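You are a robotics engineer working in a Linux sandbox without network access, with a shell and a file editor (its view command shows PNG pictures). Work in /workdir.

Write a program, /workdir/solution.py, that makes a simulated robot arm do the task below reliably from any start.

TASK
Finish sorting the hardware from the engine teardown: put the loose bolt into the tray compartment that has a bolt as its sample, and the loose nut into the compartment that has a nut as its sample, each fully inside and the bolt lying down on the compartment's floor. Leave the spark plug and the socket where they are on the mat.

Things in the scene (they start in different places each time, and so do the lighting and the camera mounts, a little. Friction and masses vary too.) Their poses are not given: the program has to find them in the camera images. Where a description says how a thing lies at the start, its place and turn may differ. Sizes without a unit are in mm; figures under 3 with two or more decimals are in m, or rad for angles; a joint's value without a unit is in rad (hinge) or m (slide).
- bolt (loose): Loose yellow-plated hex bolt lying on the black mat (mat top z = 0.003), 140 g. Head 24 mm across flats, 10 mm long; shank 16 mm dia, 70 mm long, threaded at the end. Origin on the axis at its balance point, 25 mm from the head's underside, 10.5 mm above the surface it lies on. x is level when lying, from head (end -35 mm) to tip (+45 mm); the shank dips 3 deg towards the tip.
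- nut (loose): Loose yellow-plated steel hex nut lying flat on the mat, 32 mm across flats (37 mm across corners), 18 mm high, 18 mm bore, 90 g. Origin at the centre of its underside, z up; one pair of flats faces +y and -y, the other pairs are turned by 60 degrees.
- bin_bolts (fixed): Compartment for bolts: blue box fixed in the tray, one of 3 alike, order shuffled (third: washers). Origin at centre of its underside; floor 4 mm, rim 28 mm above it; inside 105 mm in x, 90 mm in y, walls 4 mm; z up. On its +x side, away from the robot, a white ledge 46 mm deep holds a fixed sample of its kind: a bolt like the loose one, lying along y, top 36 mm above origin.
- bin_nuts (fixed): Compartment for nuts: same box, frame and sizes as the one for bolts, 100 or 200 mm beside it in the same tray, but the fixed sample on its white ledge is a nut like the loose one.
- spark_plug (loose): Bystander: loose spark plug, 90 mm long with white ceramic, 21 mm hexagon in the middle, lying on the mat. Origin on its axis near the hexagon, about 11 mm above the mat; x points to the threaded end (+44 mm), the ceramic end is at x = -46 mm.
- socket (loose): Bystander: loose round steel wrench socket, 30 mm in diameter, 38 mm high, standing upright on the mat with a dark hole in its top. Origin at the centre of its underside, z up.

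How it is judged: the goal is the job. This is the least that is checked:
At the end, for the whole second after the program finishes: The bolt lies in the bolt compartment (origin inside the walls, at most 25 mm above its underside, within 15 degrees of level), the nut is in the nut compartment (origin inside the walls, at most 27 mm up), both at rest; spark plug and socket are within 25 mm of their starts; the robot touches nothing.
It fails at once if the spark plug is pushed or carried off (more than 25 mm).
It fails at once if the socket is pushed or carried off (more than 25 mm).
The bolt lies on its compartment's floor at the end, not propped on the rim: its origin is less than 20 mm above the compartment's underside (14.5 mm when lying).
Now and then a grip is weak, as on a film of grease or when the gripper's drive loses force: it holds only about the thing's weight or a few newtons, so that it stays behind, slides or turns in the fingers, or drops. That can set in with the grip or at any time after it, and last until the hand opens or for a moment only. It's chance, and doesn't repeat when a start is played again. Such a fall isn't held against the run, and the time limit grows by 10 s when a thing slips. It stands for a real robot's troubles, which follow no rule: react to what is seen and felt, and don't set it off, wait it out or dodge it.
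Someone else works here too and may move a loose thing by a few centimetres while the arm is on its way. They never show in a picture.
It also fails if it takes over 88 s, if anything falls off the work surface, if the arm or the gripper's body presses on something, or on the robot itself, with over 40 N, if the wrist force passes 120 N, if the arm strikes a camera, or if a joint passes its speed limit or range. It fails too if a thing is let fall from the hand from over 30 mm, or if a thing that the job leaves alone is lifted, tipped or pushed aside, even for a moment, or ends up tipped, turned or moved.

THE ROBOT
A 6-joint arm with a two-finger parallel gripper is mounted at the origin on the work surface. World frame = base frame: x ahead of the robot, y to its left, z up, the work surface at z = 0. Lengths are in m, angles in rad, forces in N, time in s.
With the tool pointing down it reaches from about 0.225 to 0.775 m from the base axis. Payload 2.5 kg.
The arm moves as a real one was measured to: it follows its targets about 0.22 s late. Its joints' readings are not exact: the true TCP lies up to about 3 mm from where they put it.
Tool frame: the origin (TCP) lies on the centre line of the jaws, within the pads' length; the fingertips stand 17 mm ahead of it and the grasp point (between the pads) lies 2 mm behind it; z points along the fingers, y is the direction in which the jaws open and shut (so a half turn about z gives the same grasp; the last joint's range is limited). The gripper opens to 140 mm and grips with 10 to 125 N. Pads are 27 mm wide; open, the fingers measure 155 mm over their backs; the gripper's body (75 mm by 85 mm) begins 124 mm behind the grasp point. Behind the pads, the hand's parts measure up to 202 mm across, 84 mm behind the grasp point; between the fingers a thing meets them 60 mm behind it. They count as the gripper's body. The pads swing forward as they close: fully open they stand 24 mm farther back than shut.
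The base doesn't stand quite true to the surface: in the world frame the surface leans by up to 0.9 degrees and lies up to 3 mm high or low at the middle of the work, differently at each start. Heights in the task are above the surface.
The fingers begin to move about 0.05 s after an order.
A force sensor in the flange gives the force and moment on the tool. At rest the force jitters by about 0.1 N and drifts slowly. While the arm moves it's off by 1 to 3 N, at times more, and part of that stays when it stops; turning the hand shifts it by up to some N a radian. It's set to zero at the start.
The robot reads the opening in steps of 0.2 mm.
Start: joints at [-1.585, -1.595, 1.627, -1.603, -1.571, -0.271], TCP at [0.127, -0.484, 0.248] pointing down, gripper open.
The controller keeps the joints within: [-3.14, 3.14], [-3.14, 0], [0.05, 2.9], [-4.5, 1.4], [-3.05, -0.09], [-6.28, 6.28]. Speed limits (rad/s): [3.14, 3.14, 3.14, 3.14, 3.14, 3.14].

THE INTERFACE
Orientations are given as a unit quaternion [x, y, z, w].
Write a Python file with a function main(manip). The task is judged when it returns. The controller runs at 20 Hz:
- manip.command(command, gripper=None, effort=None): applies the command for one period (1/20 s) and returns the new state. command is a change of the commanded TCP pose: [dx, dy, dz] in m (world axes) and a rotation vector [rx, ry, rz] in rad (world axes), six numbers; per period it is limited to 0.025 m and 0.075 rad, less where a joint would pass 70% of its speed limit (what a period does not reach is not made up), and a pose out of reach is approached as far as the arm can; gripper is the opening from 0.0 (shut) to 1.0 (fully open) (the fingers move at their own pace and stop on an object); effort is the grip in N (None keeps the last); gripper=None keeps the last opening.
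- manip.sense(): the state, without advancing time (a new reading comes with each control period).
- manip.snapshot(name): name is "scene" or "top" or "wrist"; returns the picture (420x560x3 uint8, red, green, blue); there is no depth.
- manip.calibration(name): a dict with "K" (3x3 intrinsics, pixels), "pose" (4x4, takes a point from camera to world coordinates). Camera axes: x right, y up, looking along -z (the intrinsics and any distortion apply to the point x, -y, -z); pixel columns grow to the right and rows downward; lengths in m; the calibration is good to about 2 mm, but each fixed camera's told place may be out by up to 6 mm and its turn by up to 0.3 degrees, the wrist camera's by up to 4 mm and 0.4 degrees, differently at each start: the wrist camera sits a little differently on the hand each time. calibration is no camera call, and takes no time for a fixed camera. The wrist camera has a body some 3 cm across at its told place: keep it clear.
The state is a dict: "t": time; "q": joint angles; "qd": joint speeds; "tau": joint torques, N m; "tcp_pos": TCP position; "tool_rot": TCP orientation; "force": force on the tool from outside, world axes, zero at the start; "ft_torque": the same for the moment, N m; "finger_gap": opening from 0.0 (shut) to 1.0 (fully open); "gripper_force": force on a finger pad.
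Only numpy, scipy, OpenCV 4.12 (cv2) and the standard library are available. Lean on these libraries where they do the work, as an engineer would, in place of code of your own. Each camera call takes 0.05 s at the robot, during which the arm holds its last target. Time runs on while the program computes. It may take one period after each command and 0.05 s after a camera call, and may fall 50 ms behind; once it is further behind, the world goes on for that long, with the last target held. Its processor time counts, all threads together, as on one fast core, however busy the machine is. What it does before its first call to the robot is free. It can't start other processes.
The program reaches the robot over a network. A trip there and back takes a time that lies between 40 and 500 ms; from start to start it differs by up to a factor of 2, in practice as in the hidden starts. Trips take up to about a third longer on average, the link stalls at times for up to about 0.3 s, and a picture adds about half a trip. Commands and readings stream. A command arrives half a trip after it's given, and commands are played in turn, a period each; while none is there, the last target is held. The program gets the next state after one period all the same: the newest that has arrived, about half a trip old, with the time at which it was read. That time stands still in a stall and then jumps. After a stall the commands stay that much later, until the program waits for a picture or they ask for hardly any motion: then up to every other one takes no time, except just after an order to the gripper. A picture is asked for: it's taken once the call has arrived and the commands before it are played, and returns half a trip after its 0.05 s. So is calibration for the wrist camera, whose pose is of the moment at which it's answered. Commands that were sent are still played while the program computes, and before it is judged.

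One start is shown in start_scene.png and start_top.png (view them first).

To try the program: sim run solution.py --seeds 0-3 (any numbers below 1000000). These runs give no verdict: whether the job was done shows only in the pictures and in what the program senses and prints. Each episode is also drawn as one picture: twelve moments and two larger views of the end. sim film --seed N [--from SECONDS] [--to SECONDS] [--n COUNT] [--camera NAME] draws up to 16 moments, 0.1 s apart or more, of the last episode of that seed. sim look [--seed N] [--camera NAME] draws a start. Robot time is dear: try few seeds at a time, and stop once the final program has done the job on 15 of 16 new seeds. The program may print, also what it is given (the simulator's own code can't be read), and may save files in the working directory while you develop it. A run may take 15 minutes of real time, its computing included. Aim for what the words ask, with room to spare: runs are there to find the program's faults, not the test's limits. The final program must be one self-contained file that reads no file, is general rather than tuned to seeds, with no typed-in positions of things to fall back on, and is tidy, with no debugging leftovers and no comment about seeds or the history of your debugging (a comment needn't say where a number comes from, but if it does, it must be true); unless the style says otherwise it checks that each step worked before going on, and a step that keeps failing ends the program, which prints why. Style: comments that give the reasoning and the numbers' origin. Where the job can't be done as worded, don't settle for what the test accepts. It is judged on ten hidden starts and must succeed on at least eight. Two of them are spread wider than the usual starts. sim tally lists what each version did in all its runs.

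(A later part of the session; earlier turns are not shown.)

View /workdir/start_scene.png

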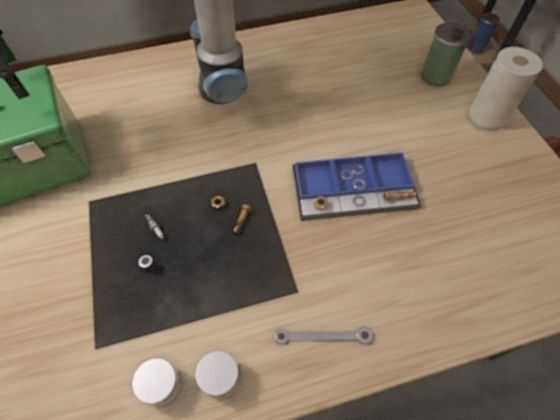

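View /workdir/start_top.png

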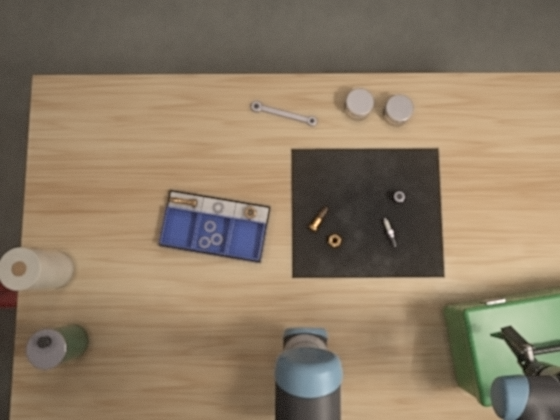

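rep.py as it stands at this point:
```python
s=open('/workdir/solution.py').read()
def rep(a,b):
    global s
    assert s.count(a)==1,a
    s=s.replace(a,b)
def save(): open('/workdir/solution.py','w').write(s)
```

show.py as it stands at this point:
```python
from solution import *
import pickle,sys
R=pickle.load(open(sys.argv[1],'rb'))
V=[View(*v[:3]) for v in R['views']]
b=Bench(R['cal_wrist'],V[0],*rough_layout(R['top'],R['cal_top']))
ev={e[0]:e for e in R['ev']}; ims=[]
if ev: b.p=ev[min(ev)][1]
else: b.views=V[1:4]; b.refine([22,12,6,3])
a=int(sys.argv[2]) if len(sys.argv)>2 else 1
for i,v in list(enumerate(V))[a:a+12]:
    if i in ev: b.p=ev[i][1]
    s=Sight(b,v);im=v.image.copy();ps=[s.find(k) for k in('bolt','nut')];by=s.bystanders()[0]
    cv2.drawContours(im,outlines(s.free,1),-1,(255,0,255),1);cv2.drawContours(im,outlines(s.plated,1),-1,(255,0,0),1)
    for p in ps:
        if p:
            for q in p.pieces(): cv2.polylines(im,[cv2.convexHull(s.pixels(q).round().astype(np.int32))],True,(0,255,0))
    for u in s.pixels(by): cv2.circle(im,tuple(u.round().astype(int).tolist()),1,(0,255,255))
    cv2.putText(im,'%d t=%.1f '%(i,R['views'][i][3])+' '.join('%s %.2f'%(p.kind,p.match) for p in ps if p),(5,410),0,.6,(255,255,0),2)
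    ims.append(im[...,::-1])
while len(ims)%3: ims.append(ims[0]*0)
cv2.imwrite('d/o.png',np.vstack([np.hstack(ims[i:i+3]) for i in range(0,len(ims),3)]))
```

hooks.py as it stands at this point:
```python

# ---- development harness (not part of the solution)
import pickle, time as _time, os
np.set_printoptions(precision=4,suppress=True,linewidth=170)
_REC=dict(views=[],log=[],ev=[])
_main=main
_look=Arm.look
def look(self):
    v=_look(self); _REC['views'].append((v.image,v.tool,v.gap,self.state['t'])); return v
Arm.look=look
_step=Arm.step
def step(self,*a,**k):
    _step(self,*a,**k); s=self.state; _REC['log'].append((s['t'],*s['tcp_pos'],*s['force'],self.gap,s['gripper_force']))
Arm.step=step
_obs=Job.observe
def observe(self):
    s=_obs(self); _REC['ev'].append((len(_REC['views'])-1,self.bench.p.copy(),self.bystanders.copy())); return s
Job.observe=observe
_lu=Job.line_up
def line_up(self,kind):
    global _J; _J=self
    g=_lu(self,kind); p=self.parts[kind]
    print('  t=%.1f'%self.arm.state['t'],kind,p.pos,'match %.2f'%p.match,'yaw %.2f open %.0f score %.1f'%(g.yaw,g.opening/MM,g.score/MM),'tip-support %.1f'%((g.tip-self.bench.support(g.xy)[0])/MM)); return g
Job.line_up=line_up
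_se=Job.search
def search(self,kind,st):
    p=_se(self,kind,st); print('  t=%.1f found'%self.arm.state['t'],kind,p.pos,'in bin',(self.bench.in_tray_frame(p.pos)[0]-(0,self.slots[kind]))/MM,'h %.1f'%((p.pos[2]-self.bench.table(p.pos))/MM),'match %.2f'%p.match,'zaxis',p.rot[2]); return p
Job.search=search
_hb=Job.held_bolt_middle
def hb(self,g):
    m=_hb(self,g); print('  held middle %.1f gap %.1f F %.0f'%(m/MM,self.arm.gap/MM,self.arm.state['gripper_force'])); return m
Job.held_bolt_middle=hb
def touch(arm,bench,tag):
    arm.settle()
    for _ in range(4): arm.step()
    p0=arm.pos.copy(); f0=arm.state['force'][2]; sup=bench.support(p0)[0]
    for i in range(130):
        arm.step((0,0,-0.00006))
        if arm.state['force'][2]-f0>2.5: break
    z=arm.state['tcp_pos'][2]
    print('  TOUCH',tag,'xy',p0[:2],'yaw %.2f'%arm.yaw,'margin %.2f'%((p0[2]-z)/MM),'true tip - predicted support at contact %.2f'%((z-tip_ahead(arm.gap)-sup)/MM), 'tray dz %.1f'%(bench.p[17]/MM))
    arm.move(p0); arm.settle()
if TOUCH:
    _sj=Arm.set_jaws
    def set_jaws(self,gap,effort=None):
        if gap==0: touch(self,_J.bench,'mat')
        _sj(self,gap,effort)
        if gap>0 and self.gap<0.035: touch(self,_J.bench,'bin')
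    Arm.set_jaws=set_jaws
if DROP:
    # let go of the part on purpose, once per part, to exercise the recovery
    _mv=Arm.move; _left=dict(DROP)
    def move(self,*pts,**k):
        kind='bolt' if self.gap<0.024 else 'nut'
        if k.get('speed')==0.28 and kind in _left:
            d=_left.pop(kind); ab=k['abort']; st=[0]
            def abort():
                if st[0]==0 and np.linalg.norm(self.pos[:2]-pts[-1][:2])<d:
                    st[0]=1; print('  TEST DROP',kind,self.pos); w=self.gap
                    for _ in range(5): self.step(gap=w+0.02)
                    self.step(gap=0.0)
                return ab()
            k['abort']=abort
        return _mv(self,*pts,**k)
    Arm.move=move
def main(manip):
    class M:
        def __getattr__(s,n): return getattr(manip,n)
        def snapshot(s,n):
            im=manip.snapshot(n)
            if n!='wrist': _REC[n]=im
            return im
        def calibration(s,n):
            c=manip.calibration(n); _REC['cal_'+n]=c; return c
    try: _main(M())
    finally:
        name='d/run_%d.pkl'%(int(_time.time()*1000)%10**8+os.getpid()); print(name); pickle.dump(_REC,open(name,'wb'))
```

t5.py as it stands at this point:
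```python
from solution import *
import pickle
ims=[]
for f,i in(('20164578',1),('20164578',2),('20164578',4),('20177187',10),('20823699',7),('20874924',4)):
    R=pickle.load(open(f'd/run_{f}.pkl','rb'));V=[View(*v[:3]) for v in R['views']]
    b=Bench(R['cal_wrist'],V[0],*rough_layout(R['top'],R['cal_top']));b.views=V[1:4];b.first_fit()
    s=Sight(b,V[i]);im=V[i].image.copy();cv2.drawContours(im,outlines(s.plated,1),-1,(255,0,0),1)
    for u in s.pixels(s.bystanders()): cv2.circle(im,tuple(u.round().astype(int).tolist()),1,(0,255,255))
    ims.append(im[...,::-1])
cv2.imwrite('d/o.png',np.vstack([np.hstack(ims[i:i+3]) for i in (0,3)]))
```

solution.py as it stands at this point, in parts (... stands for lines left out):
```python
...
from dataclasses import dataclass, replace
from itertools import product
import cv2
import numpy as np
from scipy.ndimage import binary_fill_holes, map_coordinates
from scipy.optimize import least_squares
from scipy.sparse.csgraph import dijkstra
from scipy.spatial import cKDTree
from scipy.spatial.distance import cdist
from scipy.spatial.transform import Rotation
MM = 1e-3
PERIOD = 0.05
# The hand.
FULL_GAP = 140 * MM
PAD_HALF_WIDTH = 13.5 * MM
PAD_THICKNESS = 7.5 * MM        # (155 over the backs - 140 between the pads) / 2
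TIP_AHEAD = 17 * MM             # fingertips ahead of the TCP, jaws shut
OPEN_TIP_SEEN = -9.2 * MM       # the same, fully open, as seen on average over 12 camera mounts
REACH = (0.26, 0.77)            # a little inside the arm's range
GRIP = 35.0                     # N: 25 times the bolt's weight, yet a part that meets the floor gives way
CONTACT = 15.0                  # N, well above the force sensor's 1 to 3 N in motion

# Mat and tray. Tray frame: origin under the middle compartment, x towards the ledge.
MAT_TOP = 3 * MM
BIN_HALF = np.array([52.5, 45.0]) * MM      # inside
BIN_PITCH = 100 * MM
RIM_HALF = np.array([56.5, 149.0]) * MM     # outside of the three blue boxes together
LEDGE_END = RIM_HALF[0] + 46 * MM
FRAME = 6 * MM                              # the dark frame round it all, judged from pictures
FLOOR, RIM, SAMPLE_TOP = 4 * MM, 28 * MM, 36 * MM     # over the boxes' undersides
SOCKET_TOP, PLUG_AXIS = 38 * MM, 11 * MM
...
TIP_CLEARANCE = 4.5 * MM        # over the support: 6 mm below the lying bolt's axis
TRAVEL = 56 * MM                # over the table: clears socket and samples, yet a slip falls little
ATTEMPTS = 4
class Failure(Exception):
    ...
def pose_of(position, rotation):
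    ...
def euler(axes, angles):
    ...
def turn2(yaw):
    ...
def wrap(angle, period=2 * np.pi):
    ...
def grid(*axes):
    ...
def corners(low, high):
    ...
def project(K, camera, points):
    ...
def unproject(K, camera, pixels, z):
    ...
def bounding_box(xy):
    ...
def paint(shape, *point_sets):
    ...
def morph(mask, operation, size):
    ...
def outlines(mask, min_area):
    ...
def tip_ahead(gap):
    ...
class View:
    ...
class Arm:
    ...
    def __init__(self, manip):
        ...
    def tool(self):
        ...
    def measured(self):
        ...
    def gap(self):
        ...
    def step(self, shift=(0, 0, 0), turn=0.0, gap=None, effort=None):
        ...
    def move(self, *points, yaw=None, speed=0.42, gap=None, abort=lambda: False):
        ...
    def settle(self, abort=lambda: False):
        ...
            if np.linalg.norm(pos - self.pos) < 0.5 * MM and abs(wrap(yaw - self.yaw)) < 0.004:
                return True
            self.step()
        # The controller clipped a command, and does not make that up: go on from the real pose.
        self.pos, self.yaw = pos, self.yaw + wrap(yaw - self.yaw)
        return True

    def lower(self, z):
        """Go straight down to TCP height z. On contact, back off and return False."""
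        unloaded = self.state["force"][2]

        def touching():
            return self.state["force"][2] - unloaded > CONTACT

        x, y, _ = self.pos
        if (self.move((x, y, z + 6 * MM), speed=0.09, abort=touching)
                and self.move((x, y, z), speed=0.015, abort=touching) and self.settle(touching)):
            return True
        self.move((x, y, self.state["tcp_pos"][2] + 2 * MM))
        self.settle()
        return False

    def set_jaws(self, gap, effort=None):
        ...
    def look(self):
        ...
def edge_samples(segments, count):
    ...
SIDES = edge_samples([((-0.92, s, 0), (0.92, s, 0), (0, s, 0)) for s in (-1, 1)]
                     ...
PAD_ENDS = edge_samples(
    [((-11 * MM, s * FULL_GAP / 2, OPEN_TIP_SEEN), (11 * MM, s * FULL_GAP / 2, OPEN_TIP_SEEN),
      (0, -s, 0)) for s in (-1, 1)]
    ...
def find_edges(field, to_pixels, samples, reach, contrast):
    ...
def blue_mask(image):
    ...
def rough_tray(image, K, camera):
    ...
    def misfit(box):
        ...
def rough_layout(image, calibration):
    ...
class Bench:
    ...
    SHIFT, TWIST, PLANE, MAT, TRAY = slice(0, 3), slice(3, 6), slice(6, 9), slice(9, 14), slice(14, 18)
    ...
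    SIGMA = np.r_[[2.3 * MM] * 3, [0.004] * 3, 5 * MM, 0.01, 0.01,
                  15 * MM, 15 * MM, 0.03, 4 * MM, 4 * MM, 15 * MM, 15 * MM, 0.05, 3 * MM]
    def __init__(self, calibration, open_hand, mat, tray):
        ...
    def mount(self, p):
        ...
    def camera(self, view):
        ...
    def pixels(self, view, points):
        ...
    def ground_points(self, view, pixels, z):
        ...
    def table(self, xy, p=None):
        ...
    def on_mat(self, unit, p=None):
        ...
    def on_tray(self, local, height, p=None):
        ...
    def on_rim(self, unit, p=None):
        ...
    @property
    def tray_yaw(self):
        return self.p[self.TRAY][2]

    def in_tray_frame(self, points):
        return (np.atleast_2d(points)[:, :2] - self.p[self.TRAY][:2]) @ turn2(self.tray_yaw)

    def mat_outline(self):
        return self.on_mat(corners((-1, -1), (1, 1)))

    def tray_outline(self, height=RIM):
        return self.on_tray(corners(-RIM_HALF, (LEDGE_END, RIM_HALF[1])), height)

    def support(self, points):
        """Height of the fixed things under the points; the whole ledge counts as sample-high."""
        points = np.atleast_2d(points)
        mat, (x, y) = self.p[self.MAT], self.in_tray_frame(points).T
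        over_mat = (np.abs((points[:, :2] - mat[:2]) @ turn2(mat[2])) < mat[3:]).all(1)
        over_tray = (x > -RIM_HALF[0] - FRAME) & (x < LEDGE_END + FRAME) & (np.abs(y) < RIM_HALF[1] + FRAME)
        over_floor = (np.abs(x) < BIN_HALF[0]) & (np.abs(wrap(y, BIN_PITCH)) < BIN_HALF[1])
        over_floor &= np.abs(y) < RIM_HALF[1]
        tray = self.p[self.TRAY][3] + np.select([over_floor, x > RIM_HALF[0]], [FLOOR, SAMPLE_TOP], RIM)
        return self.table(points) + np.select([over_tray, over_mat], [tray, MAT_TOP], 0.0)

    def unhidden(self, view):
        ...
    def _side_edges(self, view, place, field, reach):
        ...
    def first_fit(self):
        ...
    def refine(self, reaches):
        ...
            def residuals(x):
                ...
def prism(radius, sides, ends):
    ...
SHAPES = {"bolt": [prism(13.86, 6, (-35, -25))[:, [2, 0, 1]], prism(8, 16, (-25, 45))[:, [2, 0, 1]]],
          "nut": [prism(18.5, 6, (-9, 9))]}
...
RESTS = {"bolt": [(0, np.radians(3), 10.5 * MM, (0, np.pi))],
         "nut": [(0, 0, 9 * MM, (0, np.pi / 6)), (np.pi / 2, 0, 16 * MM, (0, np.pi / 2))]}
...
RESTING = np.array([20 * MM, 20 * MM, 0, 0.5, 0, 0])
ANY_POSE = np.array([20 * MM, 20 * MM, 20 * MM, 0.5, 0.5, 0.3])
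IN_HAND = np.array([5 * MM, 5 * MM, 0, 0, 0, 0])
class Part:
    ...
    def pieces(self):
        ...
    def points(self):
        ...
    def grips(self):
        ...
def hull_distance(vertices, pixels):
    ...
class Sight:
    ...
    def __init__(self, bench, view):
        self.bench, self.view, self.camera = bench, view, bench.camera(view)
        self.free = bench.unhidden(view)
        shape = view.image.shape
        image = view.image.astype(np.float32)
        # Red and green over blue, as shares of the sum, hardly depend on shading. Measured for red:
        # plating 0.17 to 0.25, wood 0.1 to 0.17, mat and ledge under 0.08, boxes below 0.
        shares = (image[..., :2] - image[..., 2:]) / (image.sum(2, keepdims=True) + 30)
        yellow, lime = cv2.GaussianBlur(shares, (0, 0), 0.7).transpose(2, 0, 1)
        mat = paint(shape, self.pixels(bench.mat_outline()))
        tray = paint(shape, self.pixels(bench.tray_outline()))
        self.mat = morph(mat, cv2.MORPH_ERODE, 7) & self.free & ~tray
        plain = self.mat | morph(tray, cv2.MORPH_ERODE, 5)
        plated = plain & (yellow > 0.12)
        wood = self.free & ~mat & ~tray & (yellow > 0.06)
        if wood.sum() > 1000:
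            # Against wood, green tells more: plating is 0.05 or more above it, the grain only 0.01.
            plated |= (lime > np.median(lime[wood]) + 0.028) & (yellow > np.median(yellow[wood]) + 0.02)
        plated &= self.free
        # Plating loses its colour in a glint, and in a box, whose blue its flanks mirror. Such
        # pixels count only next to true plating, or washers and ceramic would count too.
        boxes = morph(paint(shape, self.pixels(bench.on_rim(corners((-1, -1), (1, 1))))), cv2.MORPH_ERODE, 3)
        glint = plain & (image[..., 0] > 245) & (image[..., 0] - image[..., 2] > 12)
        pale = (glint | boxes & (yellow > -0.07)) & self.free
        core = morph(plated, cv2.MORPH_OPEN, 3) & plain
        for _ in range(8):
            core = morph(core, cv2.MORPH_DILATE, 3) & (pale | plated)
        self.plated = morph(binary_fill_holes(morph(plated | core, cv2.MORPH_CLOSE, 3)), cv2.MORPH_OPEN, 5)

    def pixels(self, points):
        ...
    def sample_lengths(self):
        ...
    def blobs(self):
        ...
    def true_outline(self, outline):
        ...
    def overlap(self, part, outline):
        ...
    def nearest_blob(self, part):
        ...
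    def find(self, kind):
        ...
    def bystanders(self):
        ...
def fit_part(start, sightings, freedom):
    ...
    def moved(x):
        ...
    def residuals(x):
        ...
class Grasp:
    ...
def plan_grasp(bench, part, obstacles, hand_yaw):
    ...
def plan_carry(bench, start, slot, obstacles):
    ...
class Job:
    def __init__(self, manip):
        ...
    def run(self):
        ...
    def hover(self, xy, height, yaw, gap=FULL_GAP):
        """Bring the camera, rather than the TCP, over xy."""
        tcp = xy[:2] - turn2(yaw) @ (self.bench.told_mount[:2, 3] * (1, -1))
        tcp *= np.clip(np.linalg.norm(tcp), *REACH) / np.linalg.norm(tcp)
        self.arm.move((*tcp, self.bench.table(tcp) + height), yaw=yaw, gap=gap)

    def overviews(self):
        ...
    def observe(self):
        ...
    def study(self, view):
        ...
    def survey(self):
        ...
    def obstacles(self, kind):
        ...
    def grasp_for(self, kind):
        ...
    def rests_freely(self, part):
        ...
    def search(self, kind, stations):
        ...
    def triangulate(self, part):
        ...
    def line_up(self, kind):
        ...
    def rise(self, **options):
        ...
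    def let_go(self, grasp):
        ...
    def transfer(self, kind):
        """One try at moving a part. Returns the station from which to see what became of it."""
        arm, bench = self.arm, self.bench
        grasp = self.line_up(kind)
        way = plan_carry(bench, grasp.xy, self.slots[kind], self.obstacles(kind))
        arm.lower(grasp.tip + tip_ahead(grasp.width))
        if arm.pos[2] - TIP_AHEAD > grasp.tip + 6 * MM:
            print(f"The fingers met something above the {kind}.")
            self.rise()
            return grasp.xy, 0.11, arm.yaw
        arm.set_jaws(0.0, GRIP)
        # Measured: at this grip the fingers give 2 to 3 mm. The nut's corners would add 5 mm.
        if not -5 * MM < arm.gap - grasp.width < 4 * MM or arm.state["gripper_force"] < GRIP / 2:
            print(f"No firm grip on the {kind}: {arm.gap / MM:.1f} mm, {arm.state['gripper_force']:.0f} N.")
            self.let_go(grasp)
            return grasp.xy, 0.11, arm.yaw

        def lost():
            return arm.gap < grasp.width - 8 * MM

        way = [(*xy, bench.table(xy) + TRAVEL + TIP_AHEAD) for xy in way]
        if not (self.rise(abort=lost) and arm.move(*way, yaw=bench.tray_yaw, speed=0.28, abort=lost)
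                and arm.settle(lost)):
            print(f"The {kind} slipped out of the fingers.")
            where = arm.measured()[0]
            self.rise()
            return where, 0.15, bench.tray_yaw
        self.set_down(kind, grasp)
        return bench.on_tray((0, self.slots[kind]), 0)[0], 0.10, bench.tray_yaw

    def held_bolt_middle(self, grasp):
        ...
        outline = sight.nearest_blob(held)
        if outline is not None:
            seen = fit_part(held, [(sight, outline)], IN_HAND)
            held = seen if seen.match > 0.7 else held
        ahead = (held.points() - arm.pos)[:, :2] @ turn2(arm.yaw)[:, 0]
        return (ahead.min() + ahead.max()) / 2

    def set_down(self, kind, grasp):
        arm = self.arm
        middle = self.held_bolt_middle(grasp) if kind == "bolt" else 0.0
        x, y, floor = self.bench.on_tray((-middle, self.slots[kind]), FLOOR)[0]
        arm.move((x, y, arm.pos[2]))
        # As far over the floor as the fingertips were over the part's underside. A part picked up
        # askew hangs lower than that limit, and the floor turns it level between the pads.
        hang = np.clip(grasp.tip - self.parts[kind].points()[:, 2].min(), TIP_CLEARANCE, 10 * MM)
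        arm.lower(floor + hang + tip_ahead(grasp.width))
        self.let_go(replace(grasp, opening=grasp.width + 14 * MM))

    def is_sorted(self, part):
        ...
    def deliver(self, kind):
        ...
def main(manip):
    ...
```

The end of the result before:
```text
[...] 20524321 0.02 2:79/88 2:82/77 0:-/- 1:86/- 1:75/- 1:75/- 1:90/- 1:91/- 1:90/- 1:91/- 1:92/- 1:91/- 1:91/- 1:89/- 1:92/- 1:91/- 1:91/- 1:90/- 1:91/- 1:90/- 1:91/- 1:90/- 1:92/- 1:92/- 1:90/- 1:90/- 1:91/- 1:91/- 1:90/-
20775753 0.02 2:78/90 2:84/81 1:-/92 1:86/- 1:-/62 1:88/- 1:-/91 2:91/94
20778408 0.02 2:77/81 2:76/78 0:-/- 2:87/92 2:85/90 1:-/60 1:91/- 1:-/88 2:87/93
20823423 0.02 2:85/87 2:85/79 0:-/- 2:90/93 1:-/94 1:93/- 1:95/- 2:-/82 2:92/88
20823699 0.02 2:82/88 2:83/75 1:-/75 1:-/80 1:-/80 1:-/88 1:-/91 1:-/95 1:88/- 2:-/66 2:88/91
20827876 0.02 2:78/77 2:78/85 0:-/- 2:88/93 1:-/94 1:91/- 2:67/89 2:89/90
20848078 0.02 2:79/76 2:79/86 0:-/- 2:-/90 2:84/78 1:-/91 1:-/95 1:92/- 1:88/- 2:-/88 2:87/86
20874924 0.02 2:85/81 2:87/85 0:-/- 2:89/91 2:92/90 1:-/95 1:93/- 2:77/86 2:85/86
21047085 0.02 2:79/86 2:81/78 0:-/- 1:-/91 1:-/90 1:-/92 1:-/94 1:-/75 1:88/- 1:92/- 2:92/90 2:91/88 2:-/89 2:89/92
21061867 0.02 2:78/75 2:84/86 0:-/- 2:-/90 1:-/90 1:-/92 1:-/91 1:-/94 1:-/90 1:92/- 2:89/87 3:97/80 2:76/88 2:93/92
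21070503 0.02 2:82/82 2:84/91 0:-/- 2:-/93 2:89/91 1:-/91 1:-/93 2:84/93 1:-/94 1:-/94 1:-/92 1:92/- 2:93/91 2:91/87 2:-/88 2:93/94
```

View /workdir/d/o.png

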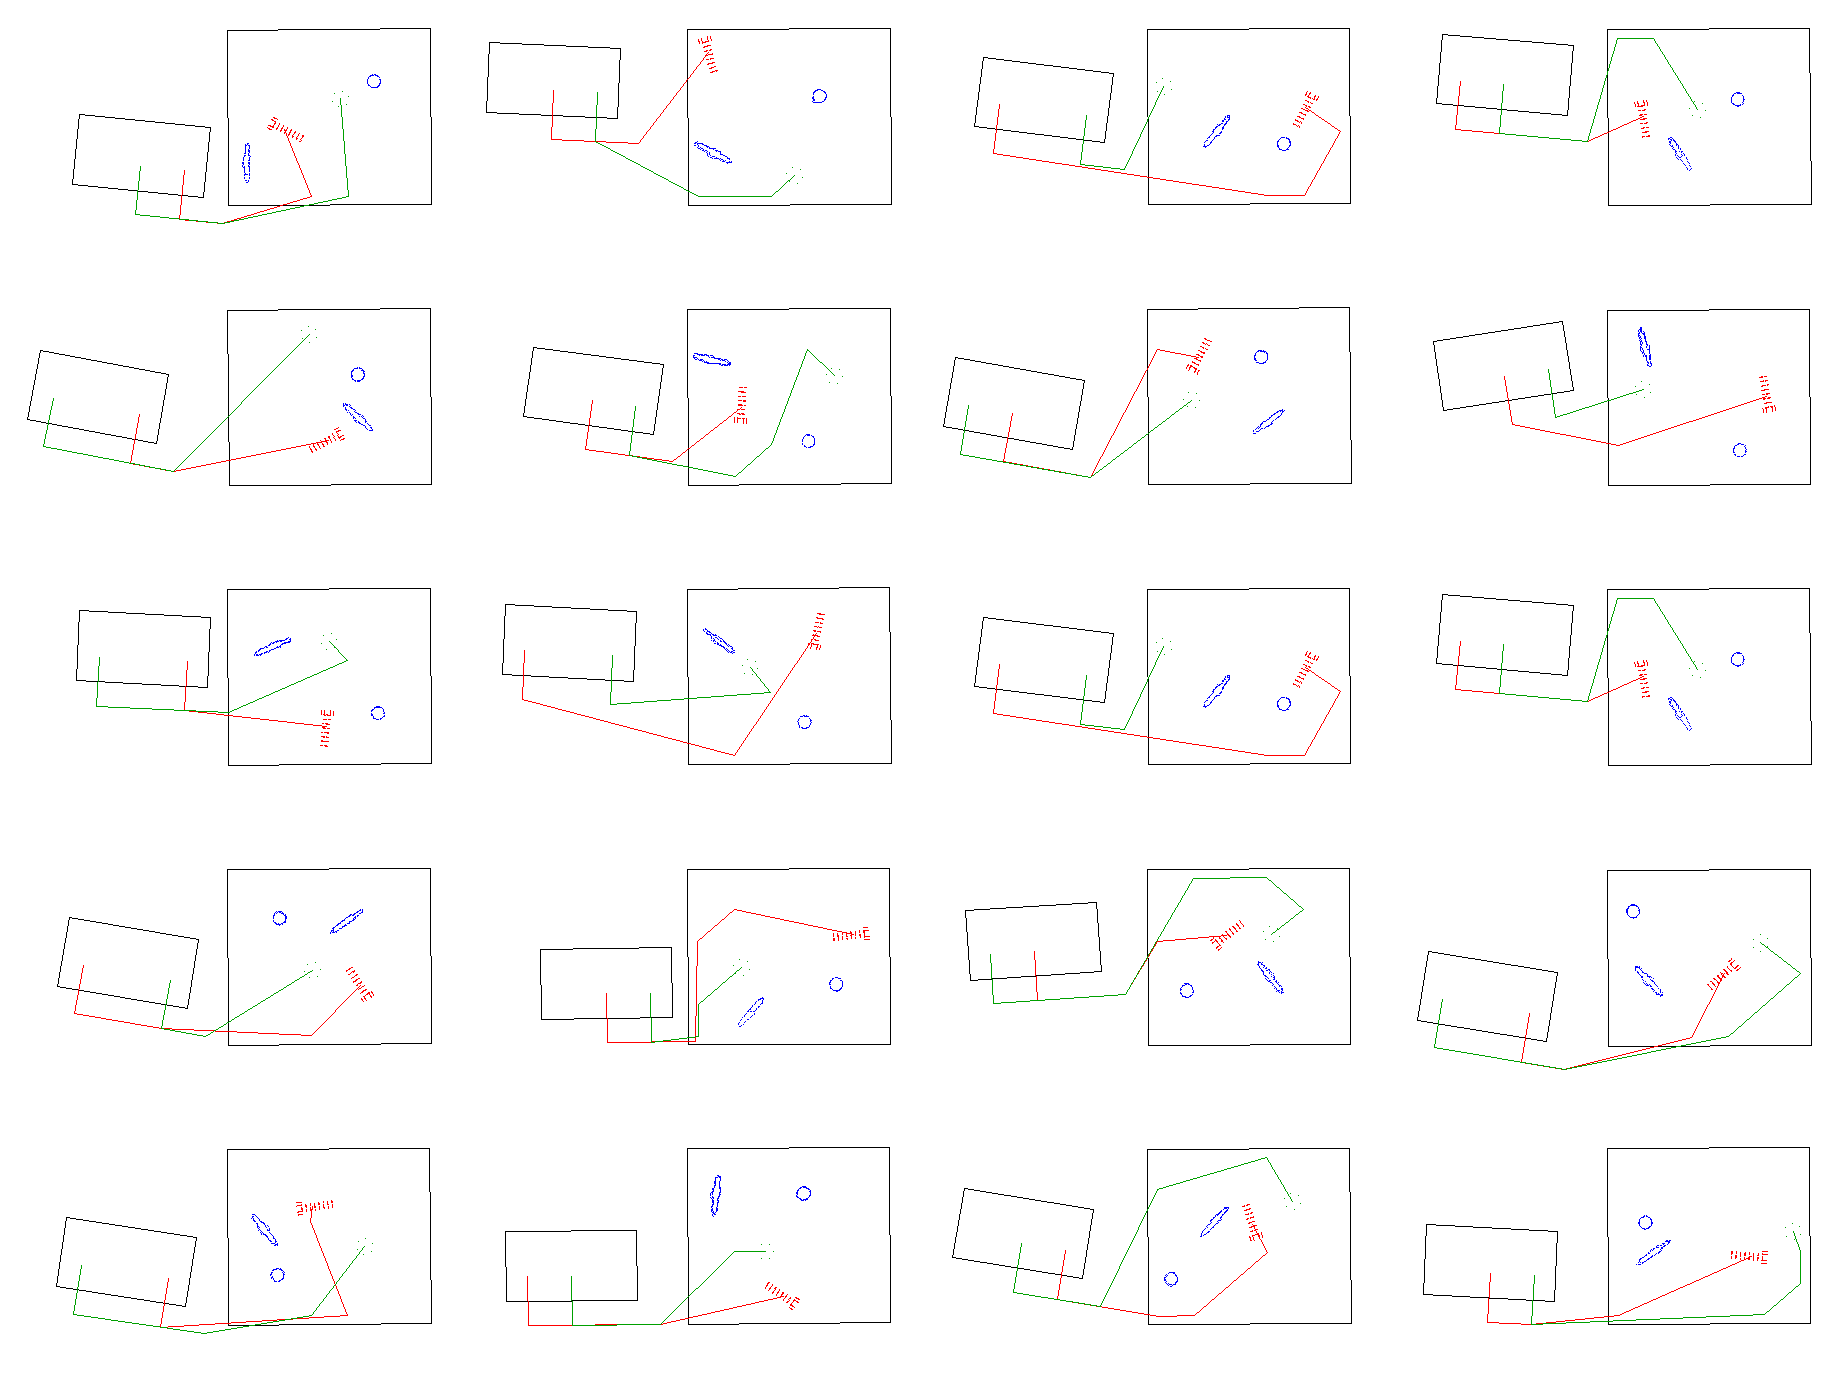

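```bash
cd /workdir; python3 - <<'E'
from solution import *
import pickle
R=pickle.load(open('d/run_20092199.pkl','rb'));V=[View(*v[:3]) for v in R['views']]
b=Bench(R['cal_wrist'],V[0],*rough_layout(R['top'],R['cal_top']))
for z in(.1,.12,.14,.16,.18): print(z,b.ground_points(V[0],np.array([[157,263.],[428,288],[160,0]]),z).round(3).tolist(),b.ground_points(V[1],np.array([[357,343.]]),z).round(3))
E
```

```text
0.1 [[0.273, -0.367], [-0.048, -0.418], [0.318, -0.643]] [[ 0.317 -0.396]]
0.12 [[0.268, -0.378], [-0.036, -0.426], [0.309, -0.638]] [[ 0.331 -0.391]]
0.14 [[0.262, -0.388], [-0.024, -0.433], [0.301, -0.633]] [[ 0.346 -0.385]]
0.16 [[0.256, -0.398], [-0.011, -0.441], [0.293, -0.628]] [[ 0.361 -0.38 ]]
0.18 [[0.25, -0.409], [0.001, -0.448], [0.284, -0.622]] [[ 0.375 -0.375]]
```

```bash
cd /workdir; python3 - <<'E'
from rep import *
import rep as r
rep("GRIP = 35.0                     # N: 25 times","GRIP = 25.0                     # N: 18 times")
rep("CONTACT = 15.0 ","CONTACT = 20.0 ")
rep("the fingers give 2 to 3 mm","the fingers give about 2 mm")
rep('''    def lower(self, z):
        """Go straight down to TCP height z. On contact, back off and return False."""''','''    def lower(self, z, abort=lambda: False):
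        """Go straight down to TCP height z. On contact or abort(), back off and return False."""''')
rep("- unloaded > CONTACT\n","- unloaded > CONTACT or abort()\n")
r.s=r.s.replace("touching","halt")
rep("""        tcp *= np.clip(np.linalg.norm(tcp), *REACH) / np.linalg.norm(tcp)
""","""        if np.abs(self.bench.in_mat_units(xy)).max() < 1:
            # Stay some 30 mm within the mat: tall things stand round it, and the open hand is wide.
            tcp = self.bench.on_mat(np.clip(self.bench.in_mat_units(tcp), -0.85, 0.85))[0, :2]
        tcp *= np.clip(np.linalg.norm(tcp), *REACH) / np.linalg.norm(tcp)
""")
rep("""    def mat_outline(self):""","""    def in_mat_units(self, points):
        mat = self.p[self.MAT]
        return (np.atleast_2d(points)[:, :2] - mat[:2]) @ turn2(mat[2]) / mat[3:]

    def mat_outline(self):""")
rep("""        points = np.atleast_2d(points)
        mat, (x, y) = self.p[self.MAT], self.in_tray_frame(points).T
        over_mat = (np.abs((points[:, :2] - mat[:2]) @ turn2(mat[2])) < mat[3:]).all(1)
""","""        x, y = self.in_tray_frame(points).T
        over_mat = (np.abs(self.in_mat_units(points)) < 1).all(1)
""")
rep("        self.set_down(kind, grasp)\n","        self.set_down(kind, grasp, lost)\n")
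rep("def set_down(self, kind, grasp):","def set_down(self, kind, grasp, lost):")
rep("""        arm.lower(floor + hang + tip_ahead(grasp.width))
""","""        # Were the part to slip now, the jaws would shut and come down on top of it. So stop
        # above a lying part first (18.5 mm at the most under the pads), and go on only if it is held.
        for tip in (23 * MM, hang):
            if lost() or not arm.lower(floor + tip + tip_ahead(grasp.width), lost):
                break
""")
rep("        arm.lower(grasp.tip + tip_ahead(grasp.width))\n        if arm.pos[2] - TIP_AHEAD > grasp.tip + 6 * MM:\n","        # A touch within the last few mm is the mat being a little high, and no reason to give up.\n        arm.lower(grasp.tip + tip_ahead(grasp.width))\n        if arm.pos[2] - TIP_AHEAD > grasp.tip + 6 * MM:\n")
save()
E
cat >> hooks.py <<'E'
if 'OFF' in globals():
    _hb2=Job.held_bolt_middle; _off=[OFF]
    Job.held_bolt_middle=lambda self,g: _hb2(self,g)+(_off.pop() if _off else 0)
E
sed -i 's/np.linalg.norm(self.pos\[:2\]-pts\[-1\]\[:2\])<d/np.linalg.norm(self.state["tcp_pos"][:2]-pts[-1][:2])<d/' hooks.py
. mk.sh; mk 0 "{'nut':0.085};OFF=-0.018"; cp dev.py dev2.py;  mk 0 "{'nut':0.11};OFF=0.02"; cp dev.py dev3.py; mk 0 "{'nut':0.095,'bolt':0.085}"
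(sim run dev2.py --seeds 26 >o2.txt; sim run dev3.py --seeds 27 >o3.txt)& sim run dev.py --seeds 28-29 >o1.txt; wait; cat o2.txt o3.txt o1.txt; python3 show.py d/run_20823699.pkl 4
```

View /workdir/d/o.png

```text
seed 26: ran (64.01 s, 1.39 s of it while the program computed)
  peaks (forces smoothed over 0.04 s; joint_speed as a share of its limit): {'wrist_N': 57.81, 'joint_speed': 0.29}
  printed:
      t=13.1 nut [ 0.5102 -0.011   0.0135] match 0.89 yaw -0.03 open 56 score 29.8 tip-support 4.6
      TEST DROP nut [0.5655 0.3615 0.0742]
    The nut slipped out of the fingers.
      t=21.5 found nut [0.5482 0.364  0.0177] in bin [-25.3407   3.53  ] h 15.1 match 0.90 zaxis [0. 0. 1.]
    The nut is in its compartment at 21.5 s.
      t=25.7 bolt [ 0.4073 -0.3798  0.014 ] match 0.89 yaw -0.37 open 40 score 29.9 tip-support 4.5
      held middle 5.5 gap 14.0 F 26
      t=47.2 found bolt [0.6046 0.1632 0.0278] in bin [13.0489  0.2768] h 29.6 match 0.91 zaxis [ 0.3051 -0.5285  0.7922]
    The bolt is not in place yet.
      t=49.3 bolt [0.6035 0.1632 0.0278] match 0.93 yaw 0.09 open 40 score 30.0 tip-support 13.1
      held middle 5.8 gap 14.0 F 26
      t=62.5 found bolt [0.5901 0.1612 0.0192] in bin [-1.6399 -0.3982] h 21.6 match 0.89 zaxis [-0.0523 -0.      0.9986]
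    The bolt is in its compartment at 62.5 s.
    Done: the bolt and the nut were each seen lying in their compartment.
    d/run_21342324.pkl
seed 26 drawn, picture: /workdir/pics/film_46_26.png
1 run
seed 27: ran (79.01 s, 2.01 s of it while the program computed)
  peaks (forces smoothed over 0.04 s; joint_speed as a share of its limit): {'wrist_N': 52.03, 'joint_speed': 0.29}; upsets: ['bolt was moved 32 mm at 2.4 s']
  printed:
      t=11.1 nut [0.6932 0.0011 0.0174] match 0.94 yaw -0.51 open 56 score 28.7 tip-support 5.3
      TEST DROP nut [0.5171 0.2266 0.0765]
    The nut slipped out of the fingers.
      t=18.8 found nut [0.4474 0.2324 0.0113] in bin [-114.4564    1.8764] h 8.8 match 0.94 zaxis [0. 0. 1.]
    The nut is not in place yet.
      t=20.6 nut [0.4479 0.2327 0.0123] match 0.94 yaw -0.03 open 56 score 29.3 tip-support 5.1
      t=30.2 found nut [0.5629 0.2233 0.0241] in bin [1.3109 0.3695] h 19.0 match 0.96 zaxis [0. 0. 1.]
    The nut is in its compartment at 30.2 s.
      t=33.6 bolt [ 0.4718 -0.3185  0.012 ] match 0.90 yaw -0.42 open 40 score 29.3 tip-support 5.0
      held middle -3.3 gap 14.0 F 27
      t=56.5 found bolt [0.5616 0.4237 0.0367] in bin [-13.1426  -0.0039] h 30.9 match 0.90 zaxis [ 0.2942 -0.2264  0.9285]
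    The bolt is not in place yet.
      t=58.5 bolt [0.5588 0.4224 0.0268] match 0.89 yaw -0.04 open 40 score 29.1 tip-support 5.0
    The bolt slipped out of the fingers.
      t=66.3 found bolt [0.562  0.4224 0.0363] in bin [-12.7401  -1.4518] h 30.5 match 0.91 zaxis [ 0.2854 -0.3109  0.9066]
    The bolt is not in place yet.
      t=68.3 bolt [0.5587 0.4211 0.0266] match 0.89 yaw -0.02 open 40 score 29.1 tip-support 5.0
      held middle -3.9 gap 14.4 F 25
      t=77.5 found bolt [0.5787 0.4227 0.0271] in bin [ 3.9073 -0.0628] h 21.1 match 0.89 zaxis [-0.0523 -0.      0.9986]
    The bolt is in its compartment at 77.5 s.
    Done: the bolt and the nut were each seen lying in their compartment.
    d/run_21432114.pkl
seed 27 drawn, picture: /workdir/pics/film_47_27.png
1 run
seed 28: ran (64.15 s, 1.46 s of it while the program computed)
  peaks (forces smoothed over 0.04 s; joint_speed as a share of its limit): {'wrist_N': 10.14, 'joint_speed': 0.34}
  printed:
      t=12.9 bolt [ 0.5725 -0.0709  0.0157] match 0.93 yaw -0.48 open 40 score 29.5 tip-support 4.8
      TEST DROP bolt [0.4483 0.2494 0.0705]
    The bolt slipped out of the fingers.
      t=24.8 found bolt [0.4264 0.2534 0.0356] in bin [-28.0931   0.3241] h 33.3 match 0.84 zaxis [-0.3837 -0.5536  0.7391]
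    The bolt is not in place yet.
      t=26.9 bolt [0.4204 0.2532 0.0235] match 0.91 yaw -0.16 open 40 score 29.6 tip-support 4.8
    The bolt slipped out of the fingers.
      t=36.1 found bolt [0.4262 0.2523 0.0352] in bin [-28.103   -0.6268] h 32.4 match 0.85 zaxis [-0.3831 -0.5546  0.7386]
    The bolt is not in place yet.
      t=38.2 bolt [0.42   0.252  0.0233] match 0.90 yaw -0.14 open 40 score 29.5 tip-support 4.8
      held middle 7.6 gap 14.6 F 25
      t=48.6 found bolt [0.449  0.2475 0.0237] in bin [-4.846  -1.0801] h 21.3 match 0.92 zaxis [-0.0523  0.      0.9986]
    The bolt is in its compartment at 48.6 s.
      t=52.3 nut [ 0.6634 -0.1759  0.0173] match 0.94 yaw -0.67 open 56 score 29.3 tip-support 5.0
      TEST DROP nut [0.453  0.3496 0.0755]
    The nut slipped out of the fingers.
      t=62.4 found nut [0.4523 0.3442 0.0221] in bin [-19.1046  -5.4407] h 19.8 match 0.96 zaxis [0. 0. 1.]
    The nut is in its compartment at 62.4 s.
    Done: the bolt and the nut were each seen lying in their compartment.
    d/run_21368172.pkl
seed 29: ran (38.54 s, 0.6 s of it while the program computed)
  peaks (forces smoothed over 0.04 s; joint_speed as a share of its limit): {'wrist_N': 4.53, 'joint_speed': 0.37}
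  printed:
      t=12.8 nut [ 0.5508 -0.0961  0.0162] match 0.89 yaw 0.43 open 56 score 28.9 tip-support 5.3
      TEST DROP nut [0.3991 0.434  0.0664]
    The nut slipped out of the fingers.
      t=22.7 found nut [0.3891 0.4438 0.0146] in bin [-30.9415   8.1535] h 20.5 match 0.92 zaxis [0. 0. 1.]
    The nut is in its compartment at 22.7 s.
      t=26.9 bolt [ 0.4866 -0.2625  0.0204] match 0.87 yaw -1.44 open 40 score 29.6 tip-support 4.8
      TEST DROP bolt [0.3856 0.2349 0.0717]
    The bolt slipped out of the fingers.
      t=37.0 found bolt [0.3931 0.2306 0.019 ] in bin [-6.9052 -3.0017] h 20.1 match 0.91 zaxis [-0.0523  0.      0.9986]
    The bolt is in its compartment at 37.0 s.
    Done: the bolt and the nut were each seen lying in their compartment.
    d/run_21319461.pkl
seed 28 drawn, picture: /workdir/pics/film_45_28.png
seed 29 drawn, picture: /workdir/pics/film_45_29.png
2 run
```

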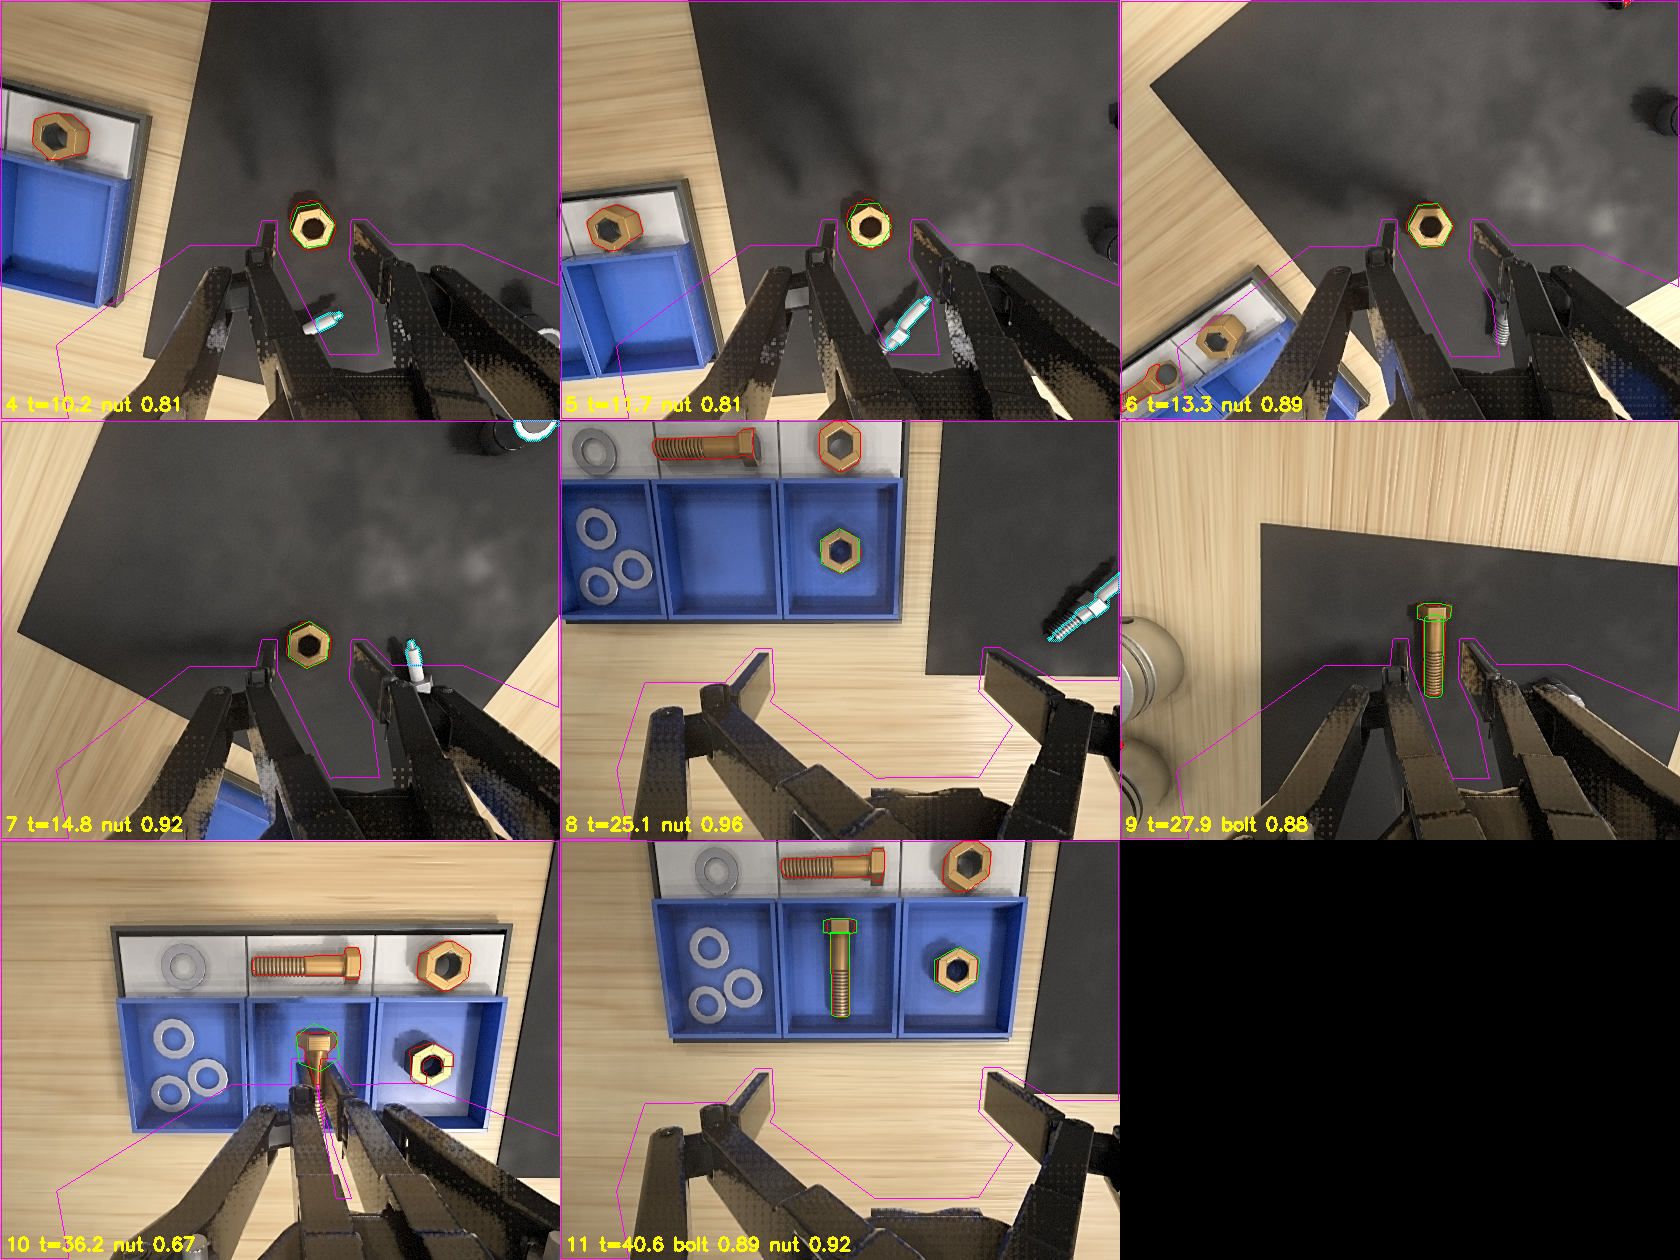

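```bash
cd /workdir; python3 - <<'E'
import pickle,numpy as np
np.set_printoptions(precision=1,suppress=True,linewidth=170)
for f,a,b,k in(('21368172',28.2,31,2),('21432114',60,62.5,2),('21432114',40,53,5)):
    L=np.array(pickle.load(open(f'd/run_{f}.pkl','rb'))['log']);L[:,[1,2,3,7]]*=1e3
    print(L[(L[:,0]>a)&(L[:,0]<b)][::k])
E
cat > t7.py <<'E'
import pickle,glob,numpy as np,solution
src=open('solution.py').read()
alt=src.replace("        wood = self.free &","        if self.mat.any():\n            plated &= ~self.mat | (cv2.blur(image[...,0],(2,2)) > np.median(image[..., 0][self.mat]) + XX)\n        wood = self.free &")
for name,code in(('old',src),('0',alt.replace('XX','0')),('15',alt.replace('XX','15'))):
    G={'__name__':'solution'};exec(code,G);globals().update({k:v for k,v in G.items() if k[0]!='_'});sp=[];ms=[];mb=[]
    for f in sorted(glob.glob('d/run_2*.pkl')):
        R=pickle.load(open(f,'rb'));V=[View(*v[:3]) for v in R['views']]
        if len(V)<5: continue
        b=Bench(R['cal_wrist'],V[0],*rough_layout(R['top'],R['cal_top']));b.p=R['ev'][0][1];ys=[]
        for i in[1,2]+[k for k in range(4,len(V)) if V[k].gap>.035][:4]:
            s=Sight(b,V[i]);p=s.find('nut');q=s.find('bolt')
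            if q and q.pos[1]<0.03: mb.append(q.match)
            if p and p.pos[1]<0.03: ys.append(np.arctan2(p.rot[1,0],p.rot[0,0]) if p.rot[2,2]>.9 else np.nan);ms.append(p.match)
        ys=np.array(ys);m=np.angle(np.nansum(np.exp(6j*ys)))/6;sp+=list(np.degrees(np.abs(wrap(ys-m,np.pi/3))))
    sp=np.array(sp);print(name,len(sp),'side',np.isnan(sp).sum(),np.nanpercentile(sp,[50,90,97,100]).round(1),np.percentile(ms,[0,5,50]).round(2),len(mb),np.percentile(mb,[0,5,50]).round(2))
E
OMP_NUM_THREADS=1 python3 t7.py
```

```text
[[ 28.3 420.4 253.2  40.2   0.6   1.9   0.7  40.    0. ]
 [ 28.4 420.4 253.2  38.7   0.3   1.7   0.6  40.    0. ]
 [ 28.4 420.4 253.2  37.6   0.4   1.9   0.3  40.    0. ]
 [ 28.6 420.3 253.2  36.3  -0.1   1.5   0.2  40.    0. ]
 [ 28.7 420.3 253.2  35.4  -0.    2.4   0.3  40.    0. ]
 [ 28.8 420.3 253.2  35.1  -0.1   1.8   0.3  40.    0. ]
 [ 28.9 420.3 253.2  34.9   0.4   2.1   0.3  40.    0. ]
 [ 29.  420.4 253.2  34.8   0.2   2.1   0.4  40.    0. ]
 [ 29.1 420.4 253.2  34.8   0.5   2.2   0.6  40.    0. ]
 [ 29.2 420.3 253.2  34.8   0.4   2.    0.5  30.2   0. ]
 [ 29.2 420.4 253.2  34.8   0.5   2.5   0.4  21.5   0. ]
 [ 29.4 420.4 253.2  34.8   0.    2.3   1.6  14.6  25.2]
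 [ 29.5 420.4 253.2  34.8   0.2   2.1   1.7  14.6  25.2]
 [ 29.6 420.4 253.2  34.8  -0.1   2.2   1.4  14.6  25.2]
 [ 29.7 420.4 253.2  34.8   0.2   2.5   0.9  15.   15.2]
 [ 29.8 420.3 253.2  34.8   0.2   2.4   1.   15.2  14.1]
 [ 29.9 420.4 253.2  34.8   0.3   2.4   1.1  15.2  14.1]
 [ 30.  420.3 253.2  34.8   0.2   2.6   1.   15.2  14.1]
 [ 30.1 420.2 253.2  35.1   0.8   2.2  -1.3  15.2  13.9]
 [ 30.2 420.1 253.1  39.2  -0.1   1.7  -2.2  15.2  12.9]
 [ 30.3 420.3 253.1  49.   -0.7   1.1  -1.1  15.   10.7]
 [ 30.4 420.7 253.2  60.    2.2   1.    7.6  12.6  11.5]
 [ 30.5 422.4 253.1  68.1  -0.2   1.7  -0.1   0.    0. ]
 [ 30.6 428.8 252.1  71.7  -0.8   1.5   2.    0.    0. ]
 [ 30.7 440.7 250.2  73.9   1.1   1.6   0.5   0.    0. ]
 [ 30.8 447.5 249.   74.6   0.1   1.9   0.9   0.    0. ]
 [ 30.9 451.2 248.4  75.4  -0.3   1.7  -0.4   0.    0. ]
 [ 31.  452.8 248.   79.8  -0.1   1.3  -1.3   0.    0. ]]
[[ 60.  558.8 422.4  40.   -1.2   4.8   0.8  40.    0. ]
 [ 60.1 558.8 422.4  39.2  -1.7   5.1   0.7  40.    0. ]
 [ 60.3 558.8 422.4  38.8  -1.2   4.9   0.7  40.    0. ]
 [ 60.4 558.8 422.4  38.6  -1.5   4.6   0.7  40.    0. ]
 [ 60.5 558.8 422.4  38.6  -1.4   4.9   0.5  35.8   0. ]
 [ 60.5 558.8 422.4  38.5  -1.2   4.9   0.8  26.5   0. ]
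 [ 60.7 558.8 422.5  38.5  -0.3  -0.4   0.5  15.8   1.9]
 [ 60.8 558.9 422.4  38.6  -1.4   4.9   1.8  14.4  25.7]
 [ 60.9 558.9 422.4  38.6  -1.    5.1   1.7  14.4  25.7]
 [ 61.  558.9 422.4  38.6  -0.9   5.    0.8  15.5   8. ]
 [ 61.  558.9 422.4  38.5  -1.    5.    1.   15.8   2.9]
 [ 61.1 558.9 422.4  38.6  -0.8   5.3   0.6  15.8   2.7]
 [ 61.2 558.7 422.4  39.7  -1.2   5.7  -0.3  15.8   2.7]
 [ 61.4 558.7 422.4  46.1  -1.9   5.2  -1.7  15.8   2.4]
 [ 61.5 558.8 422.5  56.5  -1.3   5.3  -0.6  15.8   1.2]
 [ 61.5 559.3 422.6  66.4  -1.3   4.4   0.5   1.4   0. ]
 [ 61.6 560.3 422.6  73.   -2.    5.3  -0.1   0.    0. ]
 [ 61.8 564.6 422.7  76.3  -1.5   4.9   1.    0.    0. ]
 [ 61.9 569.5 422.8  77.9  -1.4   4.8  -0.4   0.    0. ]
 [ 62.  572.5 422.7  81.5  -1.5   5.   -0.9   0.    0. ]
 [ 62.  573.7 422.8  88.3  -1.1   5.   -0.2   0.    0. ]
 [ 62.1 574.4 422.9  96.6  -0.8   4.9   0.7   0.9   0. ]
 [ 62.2 572.6 422.5 104.    0.3   5.6  -0.1  24.5   0. ]
 [ 62.4 558.  419.3 114.6   0.5   4.5  -1.   53.6   0. ]
 [ 62.5 536.8 415.2 126.7  -0.8   6.   -0.1  76.6   0. ]]
[[ 40.1 452.1 234.3  75.3  -1.1   4.4  -2.1  14.   26.5]
 [ 40.3 455.8 297.7  75.8   0.4   4.6  -0.2  14.   26.5]
 [ 40.6 459.2 354.8  76.2  -1.    4.2  -1.   14.   26.5]
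 [ 40.8 463.2 407.   76.5  -1.2   6.   -1.   14.   26.5]
 [ 41.1 491.4 425.4  77.   -2.    4.3  -0.6  14.   26.5]
 [ 41.3 525.1 425.6  77.3  -1.    5.2  -1.1  14.   26.5]
 [ 41.6 552.3 424.   77.6  -0.9   5.3  -1.2  14.   26.5]
 [ 41.8 568.8 422.9  77.8  -1.6   4.5  -1.6  14.   26.5]
 [ 42.1 573.5 422.6  77.8  -1.2   4.7  -1.3  14.   26.5]
 [ 42.7 574.2 422.5  77.9  -1.7   5.   -0.8  14.   26.5]
 [ 42.9 570.6 422.8  77.8  -1.    5.2  -2.1  14.   26.5]
 [ 43.2 560.3 423.7  76.   -1.2   4.7  -0.9  14.   26.5]
 [ 43.4 557.8 423.7  65.4  -1.5   4.9  -1.3  14.   26.5]
 [ 43.7 557.6 423.7  60.6  -1.3   5.1  -1.4  14.   26.6]
 [ 43.9 558.  423.8  58.4  -1.8   3.1   9.4  14.   27.4]
 [ 44.2 558.2 423.8  57.5  -0.8   3.    9.3  14.   27.4]
 [ 44.4 558.2 423.8  57.4  -0.7   3.5   9.1  14.   27.4]
 [ 44.7 558.2 423.8  57.4  -0.6   3.2   9.6  14.   27.4]
 [ 44.9 558.2 423.8  57.3  -0.9   3.2   9.6  14.   27.4]
 [ 45.2 558.2 423.8  57.4  -0.8   3.    9.5  14.   27.4]
 [ 45.4 558.2 423.8  57.3  -0.7   3.2   9.6  14.   27.4]
 [ 45.7 558.2 423.8  57.4  -0.8   3.3   9.7  14.   27.4]
 [ 45.9 558.2 423.8  57.3  -0.8   3.1   9.9  14.   27.4]
 [ 46.2 558.2 423.8  57.4  -1.    3.3   9.5  14.   27.4]
 [ 46.4 558.2 423.8  57.3  -0.9   3.1   9.6  14.   27.4]
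 [ 46.7 558.7 423.9  51.4   2.2   4.5  10.2  14.   27.9]
 [ 46.9 559.  424.   45.9  -2.    2.2  26.2  14.   29.7]
 [ 47.2 560.1 424.9  45.   -6.    1.7  48.5  14.   31.7]
 [ 47.4 560.3 425.   45.6   6.4   7.5  19.6  14.   29.3]
 [ 47.7 558.4 423.9  46.8   1.7   4.6   4.5  14.   28. ]
 [ 47.9 558.1 423.8  47.2   0.9   4.8   2.3  14.   27.8]
 [ 48.2 558.1 423.8  47.2   0.9   5.    2.1  14.   27.8]
 [ 48.4 558.1 423.8  47.2   1.    4.9   2.2  14.   27.8]
 [ 48.7 558.1 423.8  47.2   0.9   4.9   2.3  14.   27.8]
 [ 48.9 558.1 423.8  47.2   0.6   5.2   2.1  14.   27.8]
 [ 49.2 558.1 423.8  47.2   0.6   4.8   2.1  14.   27.8]
 [ 49.4 558.1 423.8  47.2   0.7   4.6   2.3  14.   27.8]
 [ 49.7 558.1 423.8  47.2   0.6   4.7   2.   14.   27.8]
 [ 49.9 558.1 423.8  47.2   0.7   4.9   2.   14.   27.8]
 [ 50.2 557.6 423.8  46.8  -1.5   4.8  -0.1  29.9   0. ]
 [ 50.4 557.6 423.8  46.8  -1.5   4.8  -0.4  30.1   0. ]
 [ 50.7 557.5 423.7  55.9  -1.6   4.7  -0.8  30.1   0. ]
 [ 50.9 548.7 420.7  77.4   0.6   5.1  -0.9  71.1   0. ]
 [ 51.2 507.9 407.7  98.5  -2.5   4.    0.7 133.6   0. ]
 [ 51.4 497.2 404.  102.6  -1.2   5.   -0.  140.    0. ]
 [ 51.7 495.9 403.6 103.   -1.4   4.3  -0.3 140.    0. ]
 [ 51.9 495.7 403.5 103.   -1.1   4.7  -0.  140.    0. ]
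 [ 52.2 495.7 403.5 103.   -1.2   4.8  -0.4 140.    0. ]
 [ 52.4 495.7 403.5 103.   -1.2   4.9  -0.2 140.    0. ]
 [ 52.7 495.7 403.5 103.   -1.2   4.7  -0.2 140.    0. ]
 [ 52.9 495.7 403.5 103.   -0.9   4.9  -0.1 140.    0. ]]
old 104 side 1 [ 2.5 13.  21.2 28.1] [0.71 0.75 0.88] 105 [0.7  0.77 0.85]
0 104 side 2 [ 2.6  6.   7.7 29.2] [0.74 0.81 0.91] 104 [0.67 0.83 0.89]
15 104 side 3 [ 2.8  7.1  7.9 26.2] [0.69 0.82 0.91] 104 [0.73 0.83 0.87]
```

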